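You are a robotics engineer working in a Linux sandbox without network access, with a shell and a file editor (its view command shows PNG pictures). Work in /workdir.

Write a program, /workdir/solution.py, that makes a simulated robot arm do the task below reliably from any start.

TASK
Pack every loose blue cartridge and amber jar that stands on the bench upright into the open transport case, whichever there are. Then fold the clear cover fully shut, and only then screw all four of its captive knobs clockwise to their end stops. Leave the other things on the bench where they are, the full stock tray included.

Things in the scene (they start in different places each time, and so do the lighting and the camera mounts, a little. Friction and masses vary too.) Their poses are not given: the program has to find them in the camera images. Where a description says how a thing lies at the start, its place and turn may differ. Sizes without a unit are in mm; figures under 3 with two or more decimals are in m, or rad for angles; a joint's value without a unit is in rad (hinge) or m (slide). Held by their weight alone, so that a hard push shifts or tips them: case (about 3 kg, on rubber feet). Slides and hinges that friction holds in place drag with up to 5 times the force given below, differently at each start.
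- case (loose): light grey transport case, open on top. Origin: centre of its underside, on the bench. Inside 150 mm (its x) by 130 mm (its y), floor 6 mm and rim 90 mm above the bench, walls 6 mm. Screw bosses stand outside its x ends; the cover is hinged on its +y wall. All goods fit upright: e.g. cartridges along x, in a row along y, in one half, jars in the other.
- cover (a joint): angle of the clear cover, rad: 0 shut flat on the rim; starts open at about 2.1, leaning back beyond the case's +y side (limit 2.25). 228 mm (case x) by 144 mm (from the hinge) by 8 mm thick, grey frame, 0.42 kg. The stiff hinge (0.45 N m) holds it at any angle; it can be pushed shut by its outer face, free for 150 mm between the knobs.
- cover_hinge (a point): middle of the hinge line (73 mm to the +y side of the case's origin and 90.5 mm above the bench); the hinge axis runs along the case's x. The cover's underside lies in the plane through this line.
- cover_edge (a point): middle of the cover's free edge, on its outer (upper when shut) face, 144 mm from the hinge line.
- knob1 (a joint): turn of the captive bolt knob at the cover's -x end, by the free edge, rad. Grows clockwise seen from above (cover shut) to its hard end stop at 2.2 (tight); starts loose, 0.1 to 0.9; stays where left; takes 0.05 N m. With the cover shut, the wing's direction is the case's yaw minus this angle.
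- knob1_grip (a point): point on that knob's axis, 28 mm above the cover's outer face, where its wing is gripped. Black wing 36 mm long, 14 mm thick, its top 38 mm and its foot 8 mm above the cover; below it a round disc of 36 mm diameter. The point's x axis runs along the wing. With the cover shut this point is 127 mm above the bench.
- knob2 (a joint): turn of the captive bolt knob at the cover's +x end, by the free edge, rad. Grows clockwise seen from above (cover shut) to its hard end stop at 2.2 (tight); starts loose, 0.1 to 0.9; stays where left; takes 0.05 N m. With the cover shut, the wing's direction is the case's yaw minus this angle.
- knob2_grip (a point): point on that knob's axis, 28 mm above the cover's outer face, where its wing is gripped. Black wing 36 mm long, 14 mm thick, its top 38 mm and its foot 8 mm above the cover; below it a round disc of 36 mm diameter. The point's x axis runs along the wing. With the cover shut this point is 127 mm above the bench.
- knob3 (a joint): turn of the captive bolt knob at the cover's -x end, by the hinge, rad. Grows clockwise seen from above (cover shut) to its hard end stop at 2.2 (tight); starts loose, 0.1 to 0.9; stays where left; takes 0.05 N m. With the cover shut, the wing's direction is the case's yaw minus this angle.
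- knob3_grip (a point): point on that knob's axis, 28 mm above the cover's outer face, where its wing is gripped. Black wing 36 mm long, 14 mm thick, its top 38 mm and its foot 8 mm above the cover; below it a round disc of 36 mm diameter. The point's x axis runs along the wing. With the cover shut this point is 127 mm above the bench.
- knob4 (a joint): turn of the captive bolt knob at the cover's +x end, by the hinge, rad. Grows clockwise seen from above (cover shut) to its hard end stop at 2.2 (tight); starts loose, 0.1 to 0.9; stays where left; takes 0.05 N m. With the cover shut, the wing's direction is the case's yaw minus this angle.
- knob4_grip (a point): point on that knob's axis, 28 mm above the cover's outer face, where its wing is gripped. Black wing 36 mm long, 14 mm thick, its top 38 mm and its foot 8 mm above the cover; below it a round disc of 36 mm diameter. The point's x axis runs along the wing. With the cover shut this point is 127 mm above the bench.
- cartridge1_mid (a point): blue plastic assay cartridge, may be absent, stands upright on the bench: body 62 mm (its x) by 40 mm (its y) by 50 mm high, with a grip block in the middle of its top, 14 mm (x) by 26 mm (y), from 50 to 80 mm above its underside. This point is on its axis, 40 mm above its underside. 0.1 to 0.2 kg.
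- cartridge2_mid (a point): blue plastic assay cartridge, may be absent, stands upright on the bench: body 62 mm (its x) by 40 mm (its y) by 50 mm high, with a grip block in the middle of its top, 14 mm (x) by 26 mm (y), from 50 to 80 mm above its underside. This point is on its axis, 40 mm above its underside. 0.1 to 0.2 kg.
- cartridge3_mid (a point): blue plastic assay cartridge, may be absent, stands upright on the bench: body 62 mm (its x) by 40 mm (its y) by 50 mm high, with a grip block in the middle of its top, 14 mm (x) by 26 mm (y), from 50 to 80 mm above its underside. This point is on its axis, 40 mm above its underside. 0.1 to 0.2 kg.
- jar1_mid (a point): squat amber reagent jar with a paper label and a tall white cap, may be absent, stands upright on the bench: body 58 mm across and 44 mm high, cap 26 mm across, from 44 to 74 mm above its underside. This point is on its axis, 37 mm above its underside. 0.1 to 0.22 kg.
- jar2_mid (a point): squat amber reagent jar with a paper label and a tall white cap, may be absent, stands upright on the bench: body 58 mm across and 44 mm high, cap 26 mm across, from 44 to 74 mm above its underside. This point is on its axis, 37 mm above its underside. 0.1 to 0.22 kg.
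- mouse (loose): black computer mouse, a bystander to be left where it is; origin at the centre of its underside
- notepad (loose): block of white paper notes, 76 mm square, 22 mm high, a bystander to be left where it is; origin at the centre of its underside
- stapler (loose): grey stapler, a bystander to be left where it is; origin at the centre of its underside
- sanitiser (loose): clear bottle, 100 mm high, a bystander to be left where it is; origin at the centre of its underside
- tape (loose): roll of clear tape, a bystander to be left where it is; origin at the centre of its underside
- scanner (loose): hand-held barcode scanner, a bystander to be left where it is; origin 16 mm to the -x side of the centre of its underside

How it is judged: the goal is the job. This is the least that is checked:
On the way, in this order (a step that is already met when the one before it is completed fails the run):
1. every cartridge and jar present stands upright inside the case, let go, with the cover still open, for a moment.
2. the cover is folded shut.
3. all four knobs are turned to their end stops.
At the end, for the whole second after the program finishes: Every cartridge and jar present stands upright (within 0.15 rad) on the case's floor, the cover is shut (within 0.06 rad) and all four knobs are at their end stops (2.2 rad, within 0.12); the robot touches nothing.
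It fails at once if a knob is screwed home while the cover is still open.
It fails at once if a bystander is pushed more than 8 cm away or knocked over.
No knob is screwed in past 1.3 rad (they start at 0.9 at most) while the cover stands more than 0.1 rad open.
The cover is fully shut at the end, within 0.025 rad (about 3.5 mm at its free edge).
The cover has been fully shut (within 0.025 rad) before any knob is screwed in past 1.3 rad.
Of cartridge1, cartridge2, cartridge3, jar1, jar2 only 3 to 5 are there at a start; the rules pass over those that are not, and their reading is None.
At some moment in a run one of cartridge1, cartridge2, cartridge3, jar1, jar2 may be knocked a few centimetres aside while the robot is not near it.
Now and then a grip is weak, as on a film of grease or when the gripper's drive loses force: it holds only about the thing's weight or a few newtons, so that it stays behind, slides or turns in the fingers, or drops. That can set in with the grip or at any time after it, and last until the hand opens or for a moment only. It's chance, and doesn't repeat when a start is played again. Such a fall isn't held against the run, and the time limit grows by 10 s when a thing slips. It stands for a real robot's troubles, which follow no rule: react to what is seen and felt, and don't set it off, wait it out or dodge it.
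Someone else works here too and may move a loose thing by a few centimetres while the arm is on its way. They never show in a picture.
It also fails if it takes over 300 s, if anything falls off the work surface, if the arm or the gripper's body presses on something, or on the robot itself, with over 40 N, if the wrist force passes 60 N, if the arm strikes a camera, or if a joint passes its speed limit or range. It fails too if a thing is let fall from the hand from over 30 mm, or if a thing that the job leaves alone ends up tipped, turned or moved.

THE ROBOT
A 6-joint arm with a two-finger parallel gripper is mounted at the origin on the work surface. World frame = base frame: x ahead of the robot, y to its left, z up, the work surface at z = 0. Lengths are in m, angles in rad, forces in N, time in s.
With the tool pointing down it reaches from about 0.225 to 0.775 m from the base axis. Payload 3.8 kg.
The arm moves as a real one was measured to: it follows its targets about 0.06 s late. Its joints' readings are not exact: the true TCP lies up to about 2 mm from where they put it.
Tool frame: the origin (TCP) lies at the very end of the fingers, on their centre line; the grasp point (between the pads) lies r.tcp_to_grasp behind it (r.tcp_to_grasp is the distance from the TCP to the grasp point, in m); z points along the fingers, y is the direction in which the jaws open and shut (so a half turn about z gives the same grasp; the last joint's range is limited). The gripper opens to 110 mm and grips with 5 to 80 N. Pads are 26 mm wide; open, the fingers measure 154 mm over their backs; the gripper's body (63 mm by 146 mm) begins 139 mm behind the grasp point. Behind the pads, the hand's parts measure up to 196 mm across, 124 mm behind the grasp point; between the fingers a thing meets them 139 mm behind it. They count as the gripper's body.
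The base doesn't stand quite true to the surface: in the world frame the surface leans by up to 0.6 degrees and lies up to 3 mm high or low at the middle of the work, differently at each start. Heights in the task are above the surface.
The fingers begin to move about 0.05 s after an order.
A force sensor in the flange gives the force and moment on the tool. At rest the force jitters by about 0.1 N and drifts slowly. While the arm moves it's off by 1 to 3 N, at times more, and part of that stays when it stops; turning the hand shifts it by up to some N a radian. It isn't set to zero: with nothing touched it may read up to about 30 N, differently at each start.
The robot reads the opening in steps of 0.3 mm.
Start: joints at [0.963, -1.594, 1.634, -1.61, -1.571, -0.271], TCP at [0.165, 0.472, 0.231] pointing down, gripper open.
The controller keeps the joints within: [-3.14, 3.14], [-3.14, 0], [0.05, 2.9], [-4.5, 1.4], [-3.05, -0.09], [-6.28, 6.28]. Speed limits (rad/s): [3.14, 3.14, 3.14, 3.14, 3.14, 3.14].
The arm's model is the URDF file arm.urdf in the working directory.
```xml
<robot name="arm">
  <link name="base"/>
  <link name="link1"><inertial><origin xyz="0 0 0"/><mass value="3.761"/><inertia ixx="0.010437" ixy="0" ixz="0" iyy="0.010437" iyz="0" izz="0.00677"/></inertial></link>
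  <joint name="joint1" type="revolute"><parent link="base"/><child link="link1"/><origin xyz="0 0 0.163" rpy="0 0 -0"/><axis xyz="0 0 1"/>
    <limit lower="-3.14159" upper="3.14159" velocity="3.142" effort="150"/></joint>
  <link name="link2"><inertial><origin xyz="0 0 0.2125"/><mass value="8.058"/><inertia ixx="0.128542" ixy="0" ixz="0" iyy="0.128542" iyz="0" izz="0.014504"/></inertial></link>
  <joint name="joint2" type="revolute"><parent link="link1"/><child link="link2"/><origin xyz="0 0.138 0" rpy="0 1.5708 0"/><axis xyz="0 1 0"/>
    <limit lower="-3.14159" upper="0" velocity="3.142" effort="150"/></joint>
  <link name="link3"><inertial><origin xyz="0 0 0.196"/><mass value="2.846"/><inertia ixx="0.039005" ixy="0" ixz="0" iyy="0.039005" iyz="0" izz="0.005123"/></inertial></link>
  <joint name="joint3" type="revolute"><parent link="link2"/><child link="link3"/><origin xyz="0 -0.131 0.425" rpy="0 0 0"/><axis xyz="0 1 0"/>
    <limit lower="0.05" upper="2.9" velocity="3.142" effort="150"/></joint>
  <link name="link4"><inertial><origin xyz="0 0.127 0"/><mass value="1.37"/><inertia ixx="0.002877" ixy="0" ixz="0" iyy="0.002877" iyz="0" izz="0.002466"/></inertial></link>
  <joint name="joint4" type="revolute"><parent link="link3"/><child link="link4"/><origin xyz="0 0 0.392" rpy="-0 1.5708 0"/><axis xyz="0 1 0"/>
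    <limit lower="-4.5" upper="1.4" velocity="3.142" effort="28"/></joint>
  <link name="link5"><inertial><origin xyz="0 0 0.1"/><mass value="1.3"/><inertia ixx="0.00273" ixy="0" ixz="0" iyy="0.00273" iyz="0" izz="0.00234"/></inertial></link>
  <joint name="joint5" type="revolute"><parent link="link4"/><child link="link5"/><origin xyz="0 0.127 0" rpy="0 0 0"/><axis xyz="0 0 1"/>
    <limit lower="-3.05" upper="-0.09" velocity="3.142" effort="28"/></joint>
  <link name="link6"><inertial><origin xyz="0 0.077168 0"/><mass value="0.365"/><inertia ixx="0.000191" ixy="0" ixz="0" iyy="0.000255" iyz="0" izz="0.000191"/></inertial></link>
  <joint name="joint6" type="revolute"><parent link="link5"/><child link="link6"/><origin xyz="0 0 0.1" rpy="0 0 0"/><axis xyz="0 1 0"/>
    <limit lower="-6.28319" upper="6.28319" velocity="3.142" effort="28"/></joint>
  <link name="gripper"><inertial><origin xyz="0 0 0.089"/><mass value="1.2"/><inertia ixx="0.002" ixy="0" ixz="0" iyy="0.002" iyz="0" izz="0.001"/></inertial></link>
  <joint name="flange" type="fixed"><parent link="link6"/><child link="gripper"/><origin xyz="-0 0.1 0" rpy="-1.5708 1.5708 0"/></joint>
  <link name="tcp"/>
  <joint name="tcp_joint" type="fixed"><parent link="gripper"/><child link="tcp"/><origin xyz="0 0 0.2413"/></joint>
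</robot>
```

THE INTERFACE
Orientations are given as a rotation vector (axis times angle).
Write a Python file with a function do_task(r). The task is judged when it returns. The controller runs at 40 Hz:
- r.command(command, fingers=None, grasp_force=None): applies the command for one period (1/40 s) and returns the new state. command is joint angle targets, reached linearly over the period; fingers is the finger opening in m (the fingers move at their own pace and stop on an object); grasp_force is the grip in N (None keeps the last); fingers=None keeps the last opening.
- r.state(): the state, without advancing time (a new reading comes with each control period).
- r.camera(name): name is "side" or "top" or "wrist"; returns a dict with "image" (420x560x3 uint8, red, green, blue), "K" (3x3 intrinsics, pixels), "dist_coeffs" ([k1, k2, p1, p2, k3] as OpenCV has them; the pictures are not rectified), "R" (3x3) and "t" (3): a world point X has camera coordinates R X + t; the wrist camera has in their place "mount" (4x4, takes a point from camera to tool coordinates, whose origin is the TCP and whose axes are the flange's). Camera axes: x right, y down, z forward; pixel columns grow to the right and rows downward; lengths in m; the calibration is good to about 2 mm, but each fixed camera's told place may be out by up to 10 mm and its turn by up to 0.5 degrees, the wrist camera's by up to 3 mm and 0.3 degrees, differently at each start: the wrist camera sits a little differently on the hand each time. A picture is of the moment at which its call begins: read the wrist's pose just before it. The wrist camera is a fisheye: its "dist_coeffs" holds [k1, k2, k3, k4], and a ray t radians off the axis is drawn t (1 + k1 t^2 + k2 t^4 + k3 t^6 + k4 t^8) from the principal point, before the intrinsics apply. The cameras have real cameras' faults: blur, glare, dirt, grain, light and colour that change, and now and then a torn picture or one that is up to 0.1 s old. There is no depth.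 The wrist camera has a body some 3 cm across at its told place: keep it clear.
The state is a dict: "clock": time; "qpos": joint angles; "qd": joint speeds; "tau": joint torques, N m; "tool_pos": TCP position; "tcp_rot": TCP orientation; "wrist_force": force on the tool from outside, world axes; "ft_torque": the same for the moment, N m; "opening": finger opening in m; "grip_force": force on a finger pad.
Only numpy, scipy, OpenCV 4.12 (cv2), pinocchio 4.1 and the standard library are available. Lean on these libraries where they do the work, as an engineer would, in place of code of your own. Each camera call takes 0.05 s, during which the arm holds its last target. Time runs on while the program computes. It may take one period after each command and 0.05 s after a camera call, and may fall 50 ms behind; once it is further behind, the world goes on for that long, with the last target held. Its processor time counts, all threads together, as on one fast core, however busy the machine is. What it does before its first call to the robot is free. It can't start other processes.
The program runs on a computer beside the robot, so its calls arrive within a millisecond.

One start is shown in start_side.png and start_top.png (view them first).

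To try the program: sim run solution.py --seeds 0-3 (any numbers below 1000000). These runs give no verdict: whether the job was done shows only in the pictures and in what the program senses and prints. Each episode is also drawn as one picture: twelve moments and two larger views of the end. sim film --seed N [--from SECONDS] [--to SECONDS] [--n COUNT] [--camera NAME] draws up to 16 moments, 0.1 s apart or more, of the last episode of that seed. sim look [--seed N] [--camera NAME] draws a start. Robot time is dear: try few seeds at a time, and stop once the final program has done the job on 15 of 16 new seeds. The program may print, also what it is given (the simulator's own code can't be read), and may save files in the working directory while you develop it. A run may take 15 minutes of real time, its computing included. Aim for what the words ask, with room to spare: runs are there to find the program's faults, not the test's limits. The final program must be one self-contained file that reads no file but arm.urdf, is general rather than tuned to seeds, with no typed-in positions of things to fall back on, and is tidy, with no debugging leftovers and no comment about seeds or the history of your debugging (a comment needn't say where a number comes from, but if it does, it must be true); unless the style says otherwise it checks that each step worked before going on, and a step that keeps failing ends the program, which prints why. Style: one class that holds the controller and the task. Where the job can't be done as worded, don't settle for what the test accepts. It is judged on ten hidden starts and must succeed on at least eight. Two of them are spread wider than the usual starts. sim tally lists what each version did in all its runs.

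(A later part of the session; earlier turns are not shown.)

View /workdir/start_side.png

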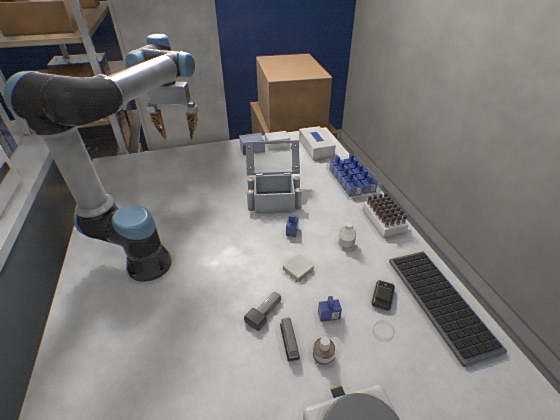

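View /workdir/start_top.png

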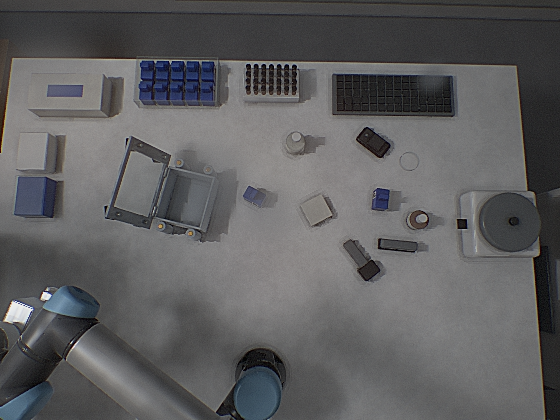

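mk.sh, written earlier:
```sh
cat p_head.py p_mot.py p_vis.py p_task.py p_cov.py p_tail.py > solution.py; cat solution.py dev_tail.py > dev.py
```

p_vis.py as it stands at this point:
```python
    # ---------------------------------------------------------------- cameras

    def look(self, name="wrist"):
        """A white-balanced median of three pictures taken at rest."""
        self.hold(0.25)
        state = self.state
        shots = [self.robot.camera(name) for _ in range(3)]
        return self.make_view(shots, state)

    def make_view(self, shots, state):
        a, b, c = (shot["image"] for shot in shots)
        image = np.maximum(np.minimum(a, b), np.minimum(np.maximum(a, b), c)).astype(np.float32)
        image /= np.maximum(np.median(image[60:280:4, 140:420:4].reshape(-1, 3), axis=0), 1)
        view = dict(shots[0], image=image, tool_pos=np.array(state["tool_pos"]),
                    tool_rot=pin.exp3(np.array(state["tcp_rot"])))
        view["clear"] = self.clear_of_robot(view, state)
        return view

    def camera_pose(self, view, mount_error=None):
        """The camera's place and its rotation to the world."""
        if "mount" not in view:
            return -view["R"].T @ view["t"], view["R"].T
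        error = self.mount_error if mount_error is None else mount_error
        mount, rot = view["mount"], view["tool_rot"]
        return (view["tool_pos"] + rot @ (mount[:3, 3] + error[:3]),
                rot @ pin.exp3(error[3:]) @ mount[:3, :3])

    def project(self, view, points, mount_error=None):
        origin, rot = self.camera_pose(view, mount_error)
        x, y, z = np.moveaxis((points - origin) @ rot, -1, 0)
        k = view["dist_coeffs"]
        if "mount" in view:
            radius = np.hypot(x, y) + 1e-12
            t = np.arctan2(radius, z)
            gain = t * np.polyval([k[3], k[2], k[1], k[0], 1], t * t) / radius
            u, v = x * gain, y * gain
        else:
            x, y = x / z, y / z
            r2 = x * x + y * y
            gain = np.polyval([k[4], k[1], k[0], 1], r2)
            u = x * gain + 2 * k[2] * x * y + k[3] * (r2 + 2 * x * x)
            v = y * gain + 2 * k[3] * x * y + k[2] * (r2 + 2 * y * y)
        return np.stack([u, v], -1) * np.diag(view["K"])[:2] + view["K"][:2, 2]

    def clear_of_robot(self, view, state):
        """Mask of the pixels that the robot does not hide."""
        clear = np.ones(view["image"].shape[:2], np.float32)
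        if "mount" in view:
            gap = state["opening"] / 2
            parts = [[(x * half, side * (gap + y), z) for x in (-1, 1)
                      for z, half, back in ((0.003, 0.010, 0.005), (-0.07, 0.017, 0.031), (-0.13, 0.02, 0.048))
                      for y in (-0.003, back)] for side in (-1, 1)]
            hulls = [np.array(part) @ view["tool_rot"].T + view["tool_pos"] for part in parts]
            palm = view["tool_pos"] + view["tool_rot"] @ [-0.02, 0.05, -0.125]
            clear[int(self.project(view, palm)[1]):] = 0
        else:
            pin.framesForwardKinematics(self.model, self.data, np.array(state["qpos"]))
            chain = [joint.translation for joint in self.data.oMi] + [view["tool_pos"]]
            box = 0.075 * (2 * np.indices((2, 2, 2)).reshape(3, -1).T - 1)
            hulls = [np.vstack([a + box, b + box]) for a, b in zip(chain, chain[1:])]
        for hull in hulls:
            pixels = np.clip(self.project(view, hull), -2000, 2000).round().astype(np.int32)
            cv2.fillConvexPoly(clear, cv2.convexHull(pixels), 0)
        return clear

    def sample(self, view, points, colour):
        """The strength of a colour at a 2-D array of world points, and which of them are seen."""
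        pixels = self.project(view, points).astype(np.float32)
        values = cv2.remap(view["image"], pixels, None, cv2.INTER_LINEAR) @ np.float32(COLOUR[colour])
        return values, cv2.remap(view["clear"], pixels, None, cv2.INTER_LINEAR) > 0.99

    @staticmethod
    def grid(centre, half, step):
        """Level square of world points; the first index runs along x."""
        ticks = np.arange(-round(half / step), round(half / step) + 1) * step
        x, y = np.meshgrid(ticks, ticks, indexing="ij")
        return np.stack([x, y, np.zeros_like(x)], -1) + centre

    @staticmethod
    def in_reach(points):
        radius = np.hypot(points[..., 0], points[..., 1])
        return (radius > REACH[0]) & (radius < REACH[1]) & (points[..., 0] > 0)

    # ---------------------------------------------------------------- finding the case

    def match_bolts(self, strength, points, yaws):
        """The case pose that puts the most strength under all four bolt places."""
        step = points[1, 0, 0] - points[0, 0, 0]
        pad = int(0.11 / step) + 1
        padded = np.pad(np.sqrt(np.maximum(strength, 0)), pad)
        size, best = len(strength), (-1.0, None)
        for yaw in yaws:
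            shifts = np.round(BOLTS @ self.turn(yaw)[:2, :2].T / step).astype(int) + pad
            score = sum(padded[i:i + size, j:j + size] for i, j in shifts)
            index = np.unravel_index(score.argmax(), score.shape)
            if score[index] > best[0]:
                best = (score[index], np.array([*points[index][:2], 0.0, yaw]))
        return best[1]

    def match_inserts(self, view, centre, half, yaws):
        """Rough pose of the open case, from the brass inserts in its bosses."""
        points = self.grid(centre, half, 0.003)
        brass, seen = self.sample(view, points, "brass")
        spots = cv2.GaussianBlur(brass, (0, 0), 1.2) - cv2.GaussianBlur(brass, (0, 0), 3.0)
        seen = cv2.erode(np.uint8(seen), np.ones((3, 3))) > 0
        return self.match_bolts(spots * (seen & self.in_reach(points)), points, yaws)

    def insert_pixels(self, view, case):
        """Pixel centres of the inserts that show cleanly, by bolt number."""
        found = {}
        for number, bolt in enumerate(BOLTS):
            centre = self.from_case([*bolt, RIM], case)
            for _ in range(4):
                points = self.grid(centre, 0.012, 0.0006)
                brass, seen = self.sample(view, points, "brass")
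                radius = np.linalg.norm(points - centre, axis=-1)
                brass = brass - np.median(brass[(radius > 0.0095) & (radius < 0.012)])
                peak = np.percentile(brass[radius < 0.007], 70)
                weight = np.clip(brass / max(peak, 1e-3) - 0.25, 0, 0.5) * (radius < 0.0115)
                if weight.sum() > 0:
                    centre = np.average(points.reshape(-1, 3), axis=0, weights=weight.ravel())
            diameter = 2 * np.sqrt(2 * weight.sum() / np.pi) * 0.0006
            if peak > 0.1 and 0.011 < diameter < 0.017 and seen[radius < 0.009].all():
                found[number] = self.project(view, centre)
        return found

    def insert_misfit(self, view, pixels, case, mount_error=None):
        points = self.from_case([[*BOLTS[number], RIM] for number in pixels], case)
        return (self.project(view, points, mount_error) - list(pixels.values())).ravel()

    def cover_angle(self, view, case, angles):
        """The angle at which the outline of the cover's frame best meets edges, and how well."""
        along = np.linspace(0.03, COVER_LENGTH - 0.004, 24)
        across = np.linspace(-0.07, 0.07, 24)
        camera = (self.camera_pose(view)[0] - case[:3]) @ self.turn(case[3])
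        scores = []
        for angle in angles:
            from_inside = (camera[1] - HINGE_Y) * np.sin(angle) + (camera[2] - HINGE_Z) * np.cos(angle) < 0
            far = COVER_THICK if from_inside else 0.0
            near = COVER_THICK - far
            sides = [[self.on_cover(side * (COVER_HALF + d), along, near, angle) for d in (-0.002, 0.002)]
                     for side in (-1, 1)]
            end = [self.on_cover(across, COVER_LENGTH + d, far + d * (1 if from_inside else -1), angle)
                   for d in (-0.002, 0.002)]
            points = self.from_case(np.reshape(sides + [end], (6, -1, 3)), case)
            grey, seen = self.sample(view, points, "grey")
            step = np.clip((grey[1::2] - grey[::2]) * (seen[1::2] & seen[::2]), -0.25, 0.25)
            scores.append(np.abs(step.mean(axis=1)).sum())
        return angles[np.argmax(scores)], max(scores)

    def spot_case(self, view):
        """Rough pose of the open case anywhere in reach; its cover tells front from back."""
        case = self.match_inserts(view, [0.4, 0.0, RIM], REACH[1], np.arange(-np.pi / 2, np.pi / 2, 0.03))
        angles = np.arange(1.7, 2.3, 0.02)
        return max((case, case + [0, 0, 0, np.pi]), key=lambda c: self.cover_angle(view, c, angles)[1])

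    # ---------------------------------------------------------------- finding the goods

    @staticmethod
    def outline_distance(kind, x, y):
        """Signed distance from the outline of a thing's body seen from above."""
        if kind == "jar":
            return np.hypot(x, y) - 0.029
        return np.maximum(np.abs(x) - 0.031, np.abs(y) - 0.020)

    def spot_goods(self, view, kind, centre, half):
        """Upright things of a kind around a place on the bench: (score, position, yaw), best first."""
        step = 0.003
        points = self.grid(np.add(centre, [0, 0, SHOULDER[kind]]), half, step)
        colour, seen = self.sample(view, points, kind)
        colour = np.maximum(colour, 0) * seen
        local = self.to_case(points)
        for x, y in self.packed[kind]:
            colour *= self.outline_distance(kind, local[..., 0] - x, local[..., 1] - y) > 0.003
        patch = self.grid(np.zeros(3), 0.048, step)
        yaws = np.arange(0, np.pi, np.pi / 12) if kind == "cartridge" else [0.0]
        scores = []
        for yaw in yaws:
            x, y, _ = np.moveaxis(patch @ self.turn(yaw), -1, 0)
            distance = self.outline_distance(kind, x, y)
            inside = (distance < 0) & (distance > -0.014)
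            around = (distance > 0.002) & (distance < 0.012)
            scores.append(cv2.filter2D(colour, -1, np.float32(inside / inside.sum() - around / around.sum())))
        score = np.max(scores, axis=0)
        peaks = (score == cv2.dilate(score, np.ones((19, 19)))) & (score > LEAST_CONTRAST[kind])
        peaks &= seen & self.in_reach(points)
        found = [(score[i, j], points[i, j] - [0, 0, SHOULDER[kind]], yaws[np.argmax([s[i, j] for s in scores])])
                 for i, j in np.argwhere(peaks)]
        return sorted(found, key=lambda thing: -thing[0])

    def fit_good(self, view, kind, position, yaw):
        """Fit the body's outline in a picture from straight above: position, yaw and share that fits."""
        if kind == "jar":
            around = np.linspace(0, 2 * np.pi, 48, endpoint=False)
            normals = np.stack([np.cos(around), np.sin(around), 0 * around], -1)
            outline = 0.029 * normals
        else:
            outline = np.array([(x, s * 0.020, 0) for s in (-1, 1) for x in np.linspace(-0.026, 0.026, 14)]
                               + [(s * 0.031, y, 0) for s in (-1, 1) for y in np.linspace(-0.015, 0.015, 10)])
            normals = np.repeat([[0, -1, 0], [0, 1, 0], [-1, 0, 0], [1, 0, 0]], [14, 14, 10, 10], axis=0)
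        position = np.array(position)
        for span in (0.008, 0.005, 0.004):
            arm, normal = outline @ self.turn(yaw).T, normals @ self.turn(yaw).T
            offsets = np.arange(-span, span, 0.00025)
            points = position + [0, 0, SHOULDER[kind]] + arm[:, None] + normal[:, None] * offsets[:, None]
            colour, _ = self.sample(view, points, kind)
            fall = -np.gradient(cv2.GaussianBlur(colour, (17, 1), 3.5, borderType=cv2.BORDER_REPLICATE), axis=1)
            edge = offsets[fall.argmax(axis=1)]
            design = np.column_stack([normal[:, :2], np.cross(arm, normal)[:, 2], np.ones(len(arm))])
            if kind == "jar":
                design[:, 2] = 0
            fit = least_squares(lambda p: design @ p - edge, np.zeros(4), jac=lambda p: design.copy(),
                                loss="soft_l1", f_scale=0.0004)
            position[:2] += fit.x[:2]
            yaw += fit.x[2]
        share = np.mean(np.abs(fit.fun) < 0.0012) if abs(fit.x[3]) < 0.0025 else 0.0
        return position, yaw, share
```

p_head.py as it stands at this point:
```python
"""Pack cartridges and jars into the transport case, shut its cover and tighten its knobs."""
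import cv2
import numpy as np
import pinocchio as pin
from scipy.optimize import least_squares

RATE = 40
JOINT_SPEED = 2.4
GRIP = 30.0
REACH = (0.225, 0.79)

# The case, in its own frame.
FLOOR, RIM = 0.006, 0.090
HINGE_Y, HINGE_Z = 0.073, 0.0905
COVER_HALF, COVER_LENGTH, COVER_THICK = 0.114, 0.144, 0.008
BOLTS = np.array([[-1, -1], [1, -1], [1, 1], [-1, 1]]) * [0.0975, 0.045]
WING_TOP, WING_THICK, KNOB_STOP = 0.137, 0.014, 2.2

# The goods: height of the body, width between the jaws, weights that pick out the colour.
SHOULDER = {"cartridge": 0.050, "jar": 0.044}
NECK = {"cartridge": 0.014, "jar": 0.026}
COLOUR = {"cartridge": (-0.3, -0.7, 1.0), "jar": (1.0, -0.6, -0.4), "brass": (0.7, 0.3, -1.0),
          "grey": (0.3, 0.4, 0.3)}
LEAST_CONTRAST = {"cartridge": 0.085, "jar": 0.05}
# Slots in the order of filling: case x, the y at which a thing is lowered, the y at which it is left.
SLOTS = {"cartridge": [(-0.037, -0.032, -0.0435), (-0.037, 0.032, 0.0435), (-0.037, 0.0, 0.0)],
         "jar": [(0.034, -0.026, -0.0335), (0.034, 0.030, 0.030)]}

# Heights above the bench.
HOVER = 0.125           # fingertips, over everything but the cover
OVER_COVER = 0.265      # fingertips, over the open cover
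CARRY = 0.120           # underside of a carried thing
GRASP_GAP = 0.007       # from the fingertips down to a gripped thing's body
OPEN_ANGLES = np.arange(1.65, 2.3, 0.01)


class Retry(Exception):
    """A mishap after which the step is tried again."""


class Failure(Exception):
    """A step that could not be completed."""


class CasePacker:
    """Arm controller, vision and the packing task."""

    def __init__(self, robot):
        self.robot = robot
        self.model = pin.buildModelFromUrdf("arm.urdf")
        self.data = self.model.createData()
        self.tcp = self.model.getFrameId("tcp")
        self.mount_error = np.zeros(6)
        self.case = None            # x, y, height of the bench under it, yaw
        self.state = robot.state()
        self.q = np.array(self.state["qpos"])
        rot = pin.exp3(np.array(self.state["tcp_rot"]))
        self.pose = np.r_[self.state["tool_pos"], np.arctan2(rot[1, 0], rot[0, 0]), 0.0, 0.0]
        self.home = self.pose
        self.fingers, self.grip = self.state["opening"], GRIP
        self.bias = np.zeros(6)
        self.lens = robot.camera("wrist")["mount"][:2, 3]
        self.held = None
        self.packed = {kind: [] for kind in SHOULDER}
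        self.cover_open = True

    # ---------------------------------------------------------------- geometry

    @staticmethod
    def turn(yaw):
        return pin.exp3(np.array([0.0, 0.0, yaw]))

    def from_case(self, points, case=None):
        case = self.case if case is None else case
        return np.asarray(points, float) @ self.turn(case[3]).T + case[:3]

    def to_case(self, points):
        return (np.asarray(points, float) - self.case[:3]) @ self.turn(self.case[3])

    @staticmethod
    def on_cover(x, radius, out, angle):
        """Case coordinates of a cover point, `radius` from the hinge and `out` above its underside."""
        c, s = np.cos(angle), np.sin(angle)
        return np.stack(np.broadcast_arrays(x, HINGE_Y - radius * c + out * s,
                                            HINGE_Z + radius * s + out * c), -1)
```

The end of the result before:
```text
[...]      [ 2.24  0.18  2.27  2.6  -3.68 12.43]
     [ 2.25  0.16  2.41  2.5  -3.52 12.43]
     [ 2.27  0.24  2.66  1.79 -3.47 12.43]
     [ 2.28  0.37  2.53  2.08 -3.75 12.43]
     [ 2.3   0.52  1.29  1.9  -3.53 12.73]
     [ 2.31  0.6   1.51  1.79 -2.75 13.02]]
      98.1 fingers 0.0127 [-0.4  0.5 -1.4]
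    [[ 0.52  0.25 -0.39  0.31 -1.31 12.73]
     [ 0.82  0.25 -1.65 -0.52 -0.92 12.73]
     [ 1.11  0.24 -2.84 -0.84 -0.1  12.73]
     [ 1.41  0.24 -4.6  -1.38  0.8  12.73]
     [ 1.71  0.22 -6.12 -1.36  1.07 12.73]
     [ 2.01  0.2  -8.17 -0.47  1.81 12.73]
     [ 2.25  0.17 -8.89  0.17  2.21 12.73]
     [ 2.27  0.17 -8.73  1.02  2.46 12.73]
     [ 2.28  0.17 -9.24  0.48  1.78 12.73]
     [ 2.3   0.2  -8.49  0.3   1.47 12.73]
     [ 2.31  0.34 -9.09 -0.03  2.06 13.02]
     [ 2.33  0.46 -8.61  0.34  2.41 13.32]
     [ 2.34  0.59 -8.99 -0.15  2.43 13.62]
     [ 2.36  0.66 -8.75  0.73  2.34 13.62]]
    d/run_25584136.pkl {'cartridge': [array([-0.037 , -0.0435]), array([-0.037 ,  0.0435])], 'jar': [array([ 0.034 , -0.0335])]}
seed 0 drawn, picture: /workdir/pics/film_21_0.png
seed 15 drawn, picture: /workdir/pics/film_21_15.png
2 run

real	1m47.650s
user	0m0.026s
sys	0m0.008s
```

```bash
cd /workdir; cat > lib.py <<'E'
import pickle,glob,time,os
exec(open('solution.py').read())
np.set_printoptions(precision=4,suppress=True,linewidth=170)
st=dict(qpos=np.array([0.9627,-1.5943,1.6338,-1.6103,-1.5708,-0.2713]),tool_pos=np.array([.165,.472,.231]),tcp_rot=np.array([-1.8177,2.5623,0]),opening=.11)
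class R:
    def state(s): return st
    def camera(s,n): return pickle.load(open('d/e0.pkl','rb'))[n]
P=CasePacker(R())
def load(f): return pickle.load(open(f,'rb'))
def use(w):
    P.case=w['case'];P.mount_error=w['me'];P.packed=w['packed'];P.held=w['held'];return P.make_view(w['shots'],w['state'])
def crop(v,x=285,y=200,w=200,o=480):
    im=np.clip(v['image'][...,::-1]*170*(.7+.3*v['clear'][...,None]),0,255).astype('u1')
    return cv2.resize(im[y-w//2:y+w//2,x-w//2:x+w//2],(o,o),interpolation=cv2.INTER_CUBIC)
def sheet(I,n=4):
    I=list(I)
    while len(I)%n:I.append(I[0]*0)
    cv2.imwrite('m.png',np.vstack([np.hstack(I[i:i+n]) for i in range(0,len(I),n)]))
E
cat > t2.py <<'E'
exec(open('lib.py').read())
I=[]
for f in ['d/run_30663493.pkl','d/run_25584136.pkl']:
    V,T=load(f)
    j=[w for w in V if w['held']=='jar'][0];c=[w for w in V if w['held']=='cartridge'][1]
    for w in [j,c,V[-11],V[-10],V[-8],V[-6],V[-5],V[-1]]: I.append(crop(use(w)))
    # bias model from free-air samples at rest
    S=[w['state'] for w in V if not w['held']]
    A=np.vstack([np.hstack([np.eye(3),pin.exp3(s['tcp_rot'])[:,:2]]) for s in S]);b=np.concatenate([s['wrist_force'] for s in S])
    x=np.linalg.lstsq(A,b,rcond=None)[0];print(x,(A@x-b).std())
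    for s,p,h,bi in T[::20]:
        if abs(p[4])>.01: print(round(s['clock'],1),p[3:5].round(2),s['wrist_force'].round(1),(s['wrist_force']-x[:3]-pin.exp3(s['tcp_rot'])[:,:2]@x[3:]).round(1),round(s['opening'],3),round(s['grip_force'],1))
sheet(I)
E
python3 t2.py
```

View /workdir/m.png

```text
[  2.4921   0.1203 -13.346   -8.1527   1.2493] 0.24093451117143821
57.6 [-3.38  0.48] [ 10.9  -1.7 -14.5] [ 0.2 -1.  -0.6] 0.05 0.0
58.1 [-3.38  0.5 ] [ 10.8  -0.9 -13.2] [ 0.1 -0.2  0.8] 0.05 0.0
58.6 [-3.38  0.5 ] [ 10.7  -0.8 -13.6] [-0.  -0.1  0.3] 0.05 0.0
59.1 [-3.38  0.5 ] [ 10.8  -1.4 -14.1] [ 0.1 -0.7 -0.2] 0.05 0.0
59.6 [-3.38  0.49] [ 13.7   7.4 -14.7] [ 3.   8.1 -0.8] 0.006 30.0
60.1 [-3.38  0.41] [ 13.5   6.1 -17.8] [ 2.8  6.8 -3.9] 0.006 30.0
60.6 [-3.38  0.24] [ 12.2   6.5 -16.1] [ 1.5  7.2 -2.4] 0.006 30.0
61.1 [-3.38  0.03] [ 10.6   7.1 -13.9] [-0.1  7.6 -0.5] 0.006 30.0
61.6 [-3.38 -0.21] [  9.4   7.1 -11.5] [-1.3  7.7  1.7] 0.006 30.0
62.1 [-3.38 -0.43] [ 6.6  6.2 -8.8] [-4.1  6.9  4. ] 0.006 30.0
62.6 [-3.38 -0.62] [ 4.4  6.  -8. ] [-6.3  6.8  4.6] 0.006 30.0
63.1 [-3.38 -0.74] [ 2.1  6.9 -7.8] [-8.5  7.8  4.7] 0.006 30.0
63.6 [-3.38 -0.77] [ 11.1  -0.9 -12. ] [0.4 0.  0.4] 0.021 0.0
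64.1 [-3.38 -0.77] [ 10.8   0.1 -12.3] [0.2 1.1 0.2] 0.025 0.0
64.6 [-3.38 -0.7 ] [ 10.7  -1.6 -14.6] [ 0.1 -0.7 -2.1] 0.003 0.0
[-2.9487 -3.8875  3.8114 -2.4924 -0.2229] 0.2422409788017669
54.7 [-3.37  0.18] [-1.6 -7.6  5.1] [-1.  -2.9  1.2] 0.047 0.0
55.2 [-3.37  0.51] [-0.1 -5.   4.1] [ 0.5 -0.4  0.1] 0.05 0.0
55.7 [-3.37  0.51] [-0.6 -5.1  3.9] [-0.  -0.5 -0. ] 0.05 0.0
56.2 [-3.37  0.51] [-0.6 -4.5  4.6] [0.  0.1 0.7] 0.05 0.0
56.7 [-3.37  0.51] [ 0.1 -3.   3.8] [ 0.7  1.6 -0.1] 0.006 30.0
57.2 [-3.37  0.47] [2.3 1.7 0.3] [ 2.9  6.3 -3.6] 0.006 30.0
57.7 [-3.37  0.34] [ 2.1  1.8 -0.6] [ 2.7  6.5 -4.5] 0.006 30.0
58.2 [-3.37  0.15] [ 1.5  2.1 -0.3] [ 2.   6.7 -4.2] 0.006 30.0
58.7 [-3.37 -0.08] [ 1.2  2.9 -0.5] [ 1.7  7.6 -4.3] 0.006 30.0
59.2 [-3.37 -0.32] [0.6 3.2 1.1] [ 1.1  7.9 -2.7] 0.006 30.0
59.7 [-3.37 -0.53] [-1.5  3.9  2.1] [-0.9  8.5 -1.6] 0.006 30.0
60.2 [-3.37 -0.69] [-3.2  4.8  3.8] [-2.7  9.4  0.1] 0.006 30.0
60.7 [-3.37 -0.77] [-4.6  4.   4.4] [-4.1  8.6  0.7] 0.006 30.0
61.2 [-3.37 -0.77] [-0.5 -4.7  3.7] [ 0.  -0.1  0. ] 0.025 0.0
61.7 [-3.37 -0.77] [-1.2 -6.2  4.9] [-0.6 -1.6  1.3] 0.025 0.0
62.2 [-3.37 -0.26] [-1.1 -4.8  5.5] [-0.5 -0.1  1.8] 0.001 0.0
```

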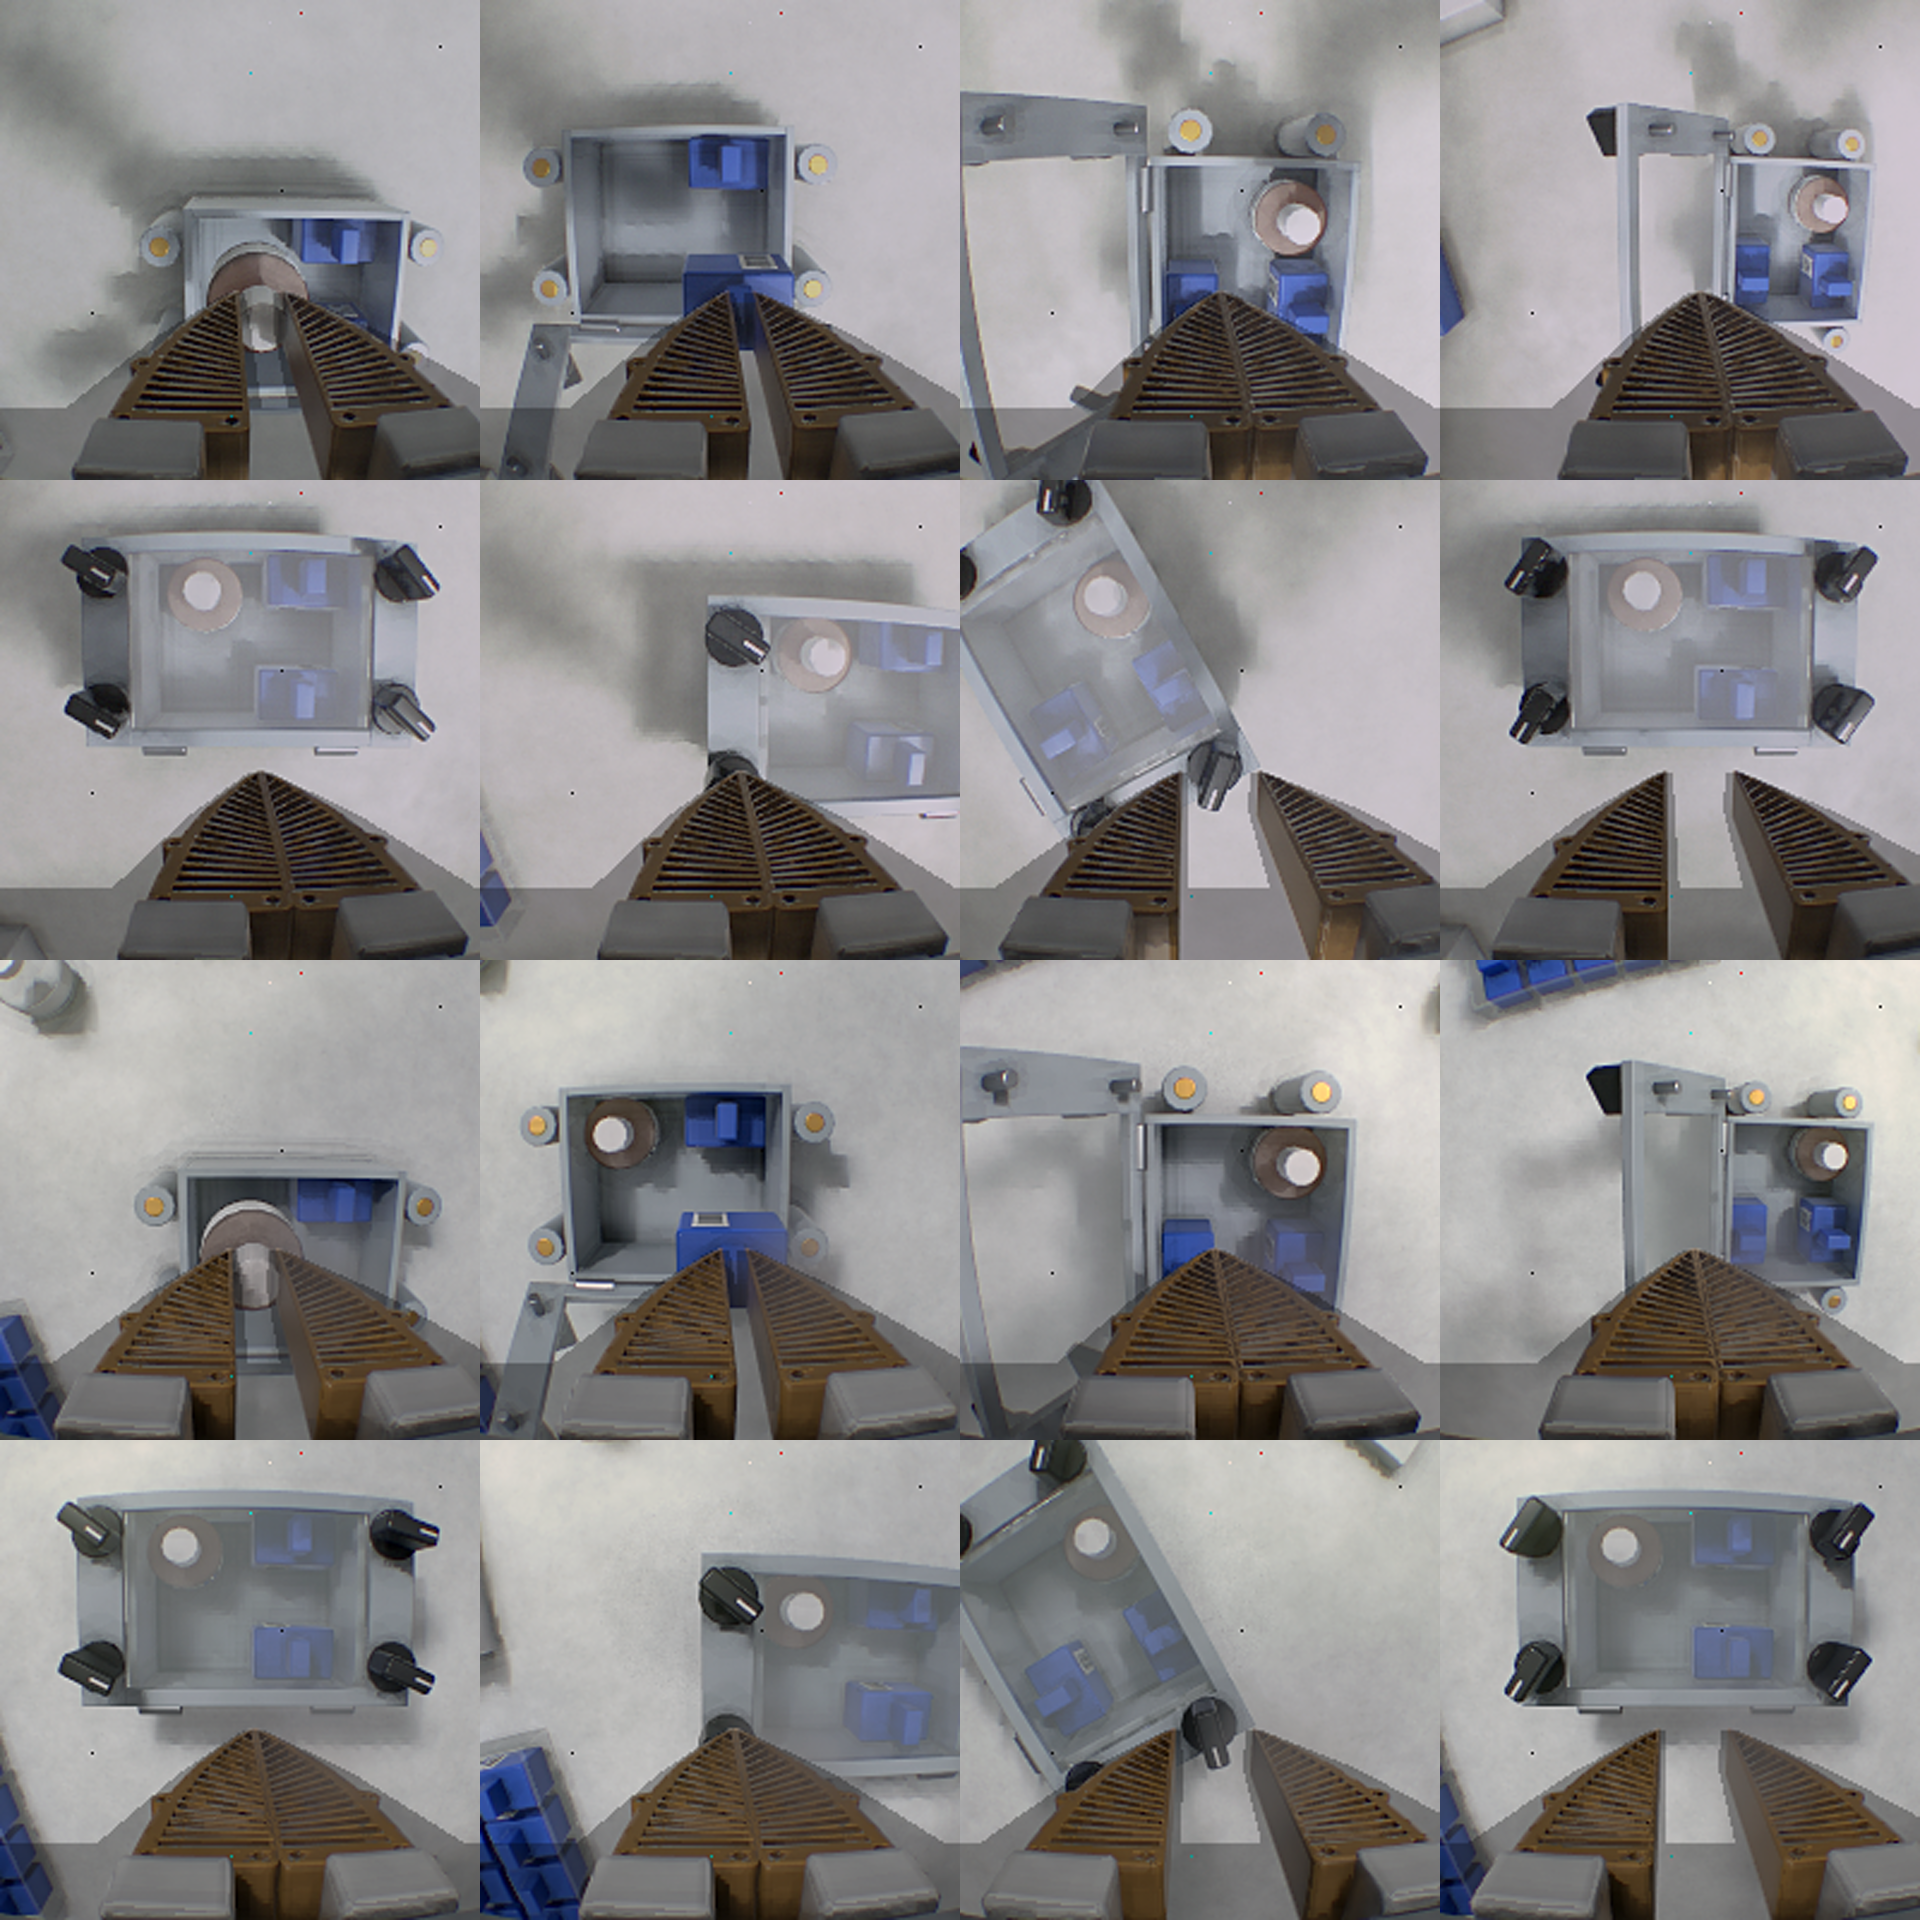

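```bash
cd /workdir; python3 - <<'E'
s=open('p_vis.py').read()
i=s.index("    def fit_good(")
s=s[:i]+'''    def fit_outline(self, view, colour, outline, normals, position, yaw):
        """Shift and turn an outline onto the edges at which a colour falls off outwards.

        Returns the position, the yaw and the share of the outline that then lies on an edge."""
        position = np.array(position)
        for span in (0.008, 0.005, 0.004):
            arm, normal = outline @ self.turn(yaw).T, normals @ self.turn(yaw).T
            offsets = np.arange(-span, span, 0.00025)
            values, _ = self.sample(view, position + arm[:, None] + normal[:, None] * offsets[:, None], colour)
            fall = -np.gradient(cv2.GaussianBlur(values, (17, 1), 3.5, borderType=cv2.BORDER_REPLICATE), axis=1)
            edge = offsets[fall.argmax(axis=1)]
            design = np.column_stack([normal[:, :2], np.cross(arm, normal)[:, 2].round(9), np.ones(len(arm))])
            fit = least_squares(lambda p: design @ p - edge, np.zeros(4), jac=lambda p: design.copy(),
                                loss="soft_l1", f_scale=0.0004)
            position[:2] += fit.x[:2]
            yaw += fit.x[2] * design[:, 2].any()
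        right_size = abs(fit.x[3]) < 0.003
        return position, yaw, np.mean(np.abs(fit.fun) < 0.0012) * right_size

    @staticmethod
    def spokes(angles):
        return np.stack([np.cos(angles), np.sin(angles), np.zeros_like(angles)], -1)

    def box_outline(self, half_x, half_y, height):
        """Points and outward normals round a level rectangle, without its rounded corners."""
        sides = [(x, s * half_y, height, 0, s, 0) for s in (-1, 1) for x in np.linspace(-1, 1, 12) * (half_x - 0.005)]
        ends = [(s * half_x, y, height, s, 0, 0) for s in (-1, 1) for y in np.linspace(-1, 1, 12) * (half_y - 0.005)]
        return np.hsplit(np.array(sides + ends), 2)

    def fit_good(self, view, kind, position, yaw):
        """Fit an upright thing's body in a picture from straight above it."""
        if kind == "jar":
            normals = self.spokes(np.linspace(0, 2 * np.pi, 48, endpoint=False))
            outline = 0.029 * normals + [0, 0, SHOULDER[kind]]
        else:
            outline, normals = self.box_outline(0.031, 0.020, SHOULDER[kind])
        return self.fit_outline(view, kind, outline, normals, position, yaw)

    # ---------------------------------------------------------------- finding the knobs

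    def fit_knobs(self, view, case):
        """Fit the shut case's pose to the sides of the knobs' discs that face the camera."""
        camera = (self.camera_pose(view)[0] - case[:3]) @ self.turn(case[3])
        normals = [self.spokes(np.arctan2(*(camera[:2] - bolt)[::-1]) + np.linspace(-1.3, 1.3, 16)) for bolt in BOLTS]
        outline = [0.018 * normal + [*bolt, COVER_TOP + 0.002] for bolt, normal in zip(BOLTS, normals)]
        position, yaw, share = self.fit_outline(view, "dark", np.vstack(outline), np.vstack(normals),
                                                case[:3], case[3])
        return np.r_[position, yaw], share

    def match_knobs(self, view):
        """Rough pose of the shut case, from its four dark knobs."""
        points = self.grid(self.from_case([0, 0, COVER_TOP + 0.02]), 0.2, 0.003)
        dark, seen = self.sample(view, points, "dark")
        spots = (cv2.GaussianBlur(dark, (0, 0), 3.0) - cv2.GaussianBlur(dark, (0, 0), 9.0)) * seen
        case = self.match_bolts(spots, points, self.case[3] + np.arange(-0.5, 0.5, 0.02))
        case[2] = self.case[2]
        return case

    def knob_angle(self, view, bolt):
        """A knob's turn, from the white tick on its wing; None if that does not show."""
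        turns = np.arange(-0.1, 2.5, 0.02)
        along = self.spokes(np.pi - turns)[:, None]
        across = self.spokes(np.pi / 2 - turns)[:, None]
        tick = [*bolt, WING_TOP] + along * np.linspace(0.008, 0.015, 6)[:, None]
        left, middle, right = (self.sample(view, self.from_case(tick + across * offset), "grey")[0]
                               for offset in (-0.003, 0.0, 0.003))
        contrast = (middle - np.maximum(left, right)).mean(axis=1)
        return turns[contrast.argmax()] if contrast.max() > 0.1 else None

'''
open('p_vis.py','w').write(s)
s=open('p_head.py').read()
s=s.replace('"grey": (0.3, 0.4, 0.3)}','"grey": (0.3, 0.4, 0.3), "dark": (-0.3, -0.4, -0.3)}').replace("BOLTS =","COVER_TOP = HINGE_Z + COVER_THICK\nBOLTS =")
open('p_head.py','w').write(s)
E
sh mk.sh; cat > t3.py <<'E'
exec(open('lib.py').read())
I=[]
for f in ['d/run_30663493.pkl','d/run_25584136.pkl']:
    V,T=load(f)
    for w in [V[-8],V[-7],V[-1]]:
        v=use(w);c0=P.case.copy()
        c,sh=P.fit_knobs(v,c0);print(c-c0,sh,[P.knob_angle(v,b) for b in BOLTS])
        P.case=c;print('     ',[P.knob_angle(v,b) for b in BOLTS])
        P.case=c0+[.02,-.03,0,.2];m=P.match_knobs(v);c,sh=P.fit_knobs(v,m);print('   ',m-c0,c-c0,sh)
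        P.case=c0
        if w is not V[-7]:
          for b in BOLTS:
            pts=P.from_case(P.grid([*b,WING_TOP],.024,.0002));g=P.sample(v,pts,'grey')[0];im=cv2.cvtColor(np.clip(g*220,0,255).astype('u1'),8);cv2.circle(im,(120,120),2,(0,0,255));cv2.circle(im,(120,120),90,(0,0,255));I.append(im)
    F=np.array([s['wrist_force']-b[:3] for s,p,h,b in T]);t=np.array([s['clock'] for s,*_ in T]);print(F[(t>9.9)&(t<11),2].round(0))
sheet(I)
E
python3 t3.py
```

View /workdir/m.png

```text
[ 0.0004  0.0001  0.     -0.0008] 0.828125 [np.float64(0.8200000000000002), np.float64(0.6000000000000002), np.float64(0.5400000000000001), np.float64(0.6600000000000001)]
      [np.float64(0.7800000000000001), np.float64(0.5800000000000002), np.float64(0.5200000000000001), np.float64(0.6200000000000002)]
    [ 0.002 -0.003  0.     0.   ] [ 0.0003  0.0002  0.     -0.0005] 0.8125
[ 0.0005 -0.0006  0.     -0.0022] 0.890625 [np.float64(0.8200000000000002), np.float64(0.5800000000000002), np.float64(0.5400000000000001), np.float64(0.6600000000000001)]
      [np.float64(0.8000000000000002), np.float64(0.6000000000000002), np.float64(0.5400000000000001), np.float64(0.6400000000000001)]
    [ 0.002 -0.003  0.    -0.02 ] [ 0.0005 -0.0006  0.     -0.0021] 0.921875
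[ 0.0002 -0.0004  0.     -0.0034] 0.796875 [np.float64(2.18), np.float64(2.24), np.float64(2.2600000000000002), np.float64(2.1000000000000005)]
      [np.float64(2.16), np.float64(2.2), np.float64(2.2), np.float64(2.0800000000000005)]
    [ 0.002 -0.003  0.     0.   ] [ 0.0003 -0.0004  0.     -0.0038] 0.78125
[ 1.  1.  1.  0. -0.  2.  5.  7.  6.  4.  1. -2. -2. -3. -3. -3. -3. -3. -3. -1. -1. -1.  1.  2.  2.  2.  3.  3.  3.  3.  3.  2.  1.  1.  0. -0.  0. -0. -0. -0. -1. -0.
 -0.]
[-0.0002  0.0003  0.      0.0018] 0.890625 [np.float64(0.20000000000000004), np.float64(0.7000000000000002), np.float64(0.4800000000000001), np.float64(0.3600000000000001)]
      [np.float64(0.22000000000000006), np.float64(0.6800000000000002), np.float64(0.4600000000000001), np.float64(0.3600000000000001)]
    [ 0.002  0.     0.    -0.02 ] [-0.0002  0.0003  0.      0.002 ] 0.890625
[-0.      0.0002  0.      0.0025] 0.90625 [np.float64(0.20000000000000004), np.float64(0.6800000000000002), np.float64(0.4600000000000001), np.float64(0.3400000000000001)]
      [np.float64(0.22000000000000006), np.float64(0.6600000000000001), np.float64(0.44000000000000017), np.float64(0.3400000000000001)]
    [-0.001  0.     0.    -0.02 ] [-0.      0.0002  0.      0.0021] 0.921875
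[0.0001 0.0001 0.     0.0006] 0.875 [np.float64(2.18), np.float64(2.2600000000000002), np.float64(2.2600000000000002), np.float64(2.2)]
      [np.float64(2.18), np.float64(2.2600000000000002), np.float64(2.2600000000000002), np.float64(2.2)]
    [-0.001  0.     0.     0.04 ] [0.0001 0.0001 0.     0.0002] 0.875
[-0. -0.  0.  1.  0.  0.  0.  1.  0.  1.  0.  0.  0.  0.  0.  0.  0. -0. -0.  0. -0. -0. -0.  0.  0. -0. -0.  0. -0. -0.  1.  4.  6.  5.  3.  0. -2. -2. -3. -4. -4. -3.
 -4. -3.]
```

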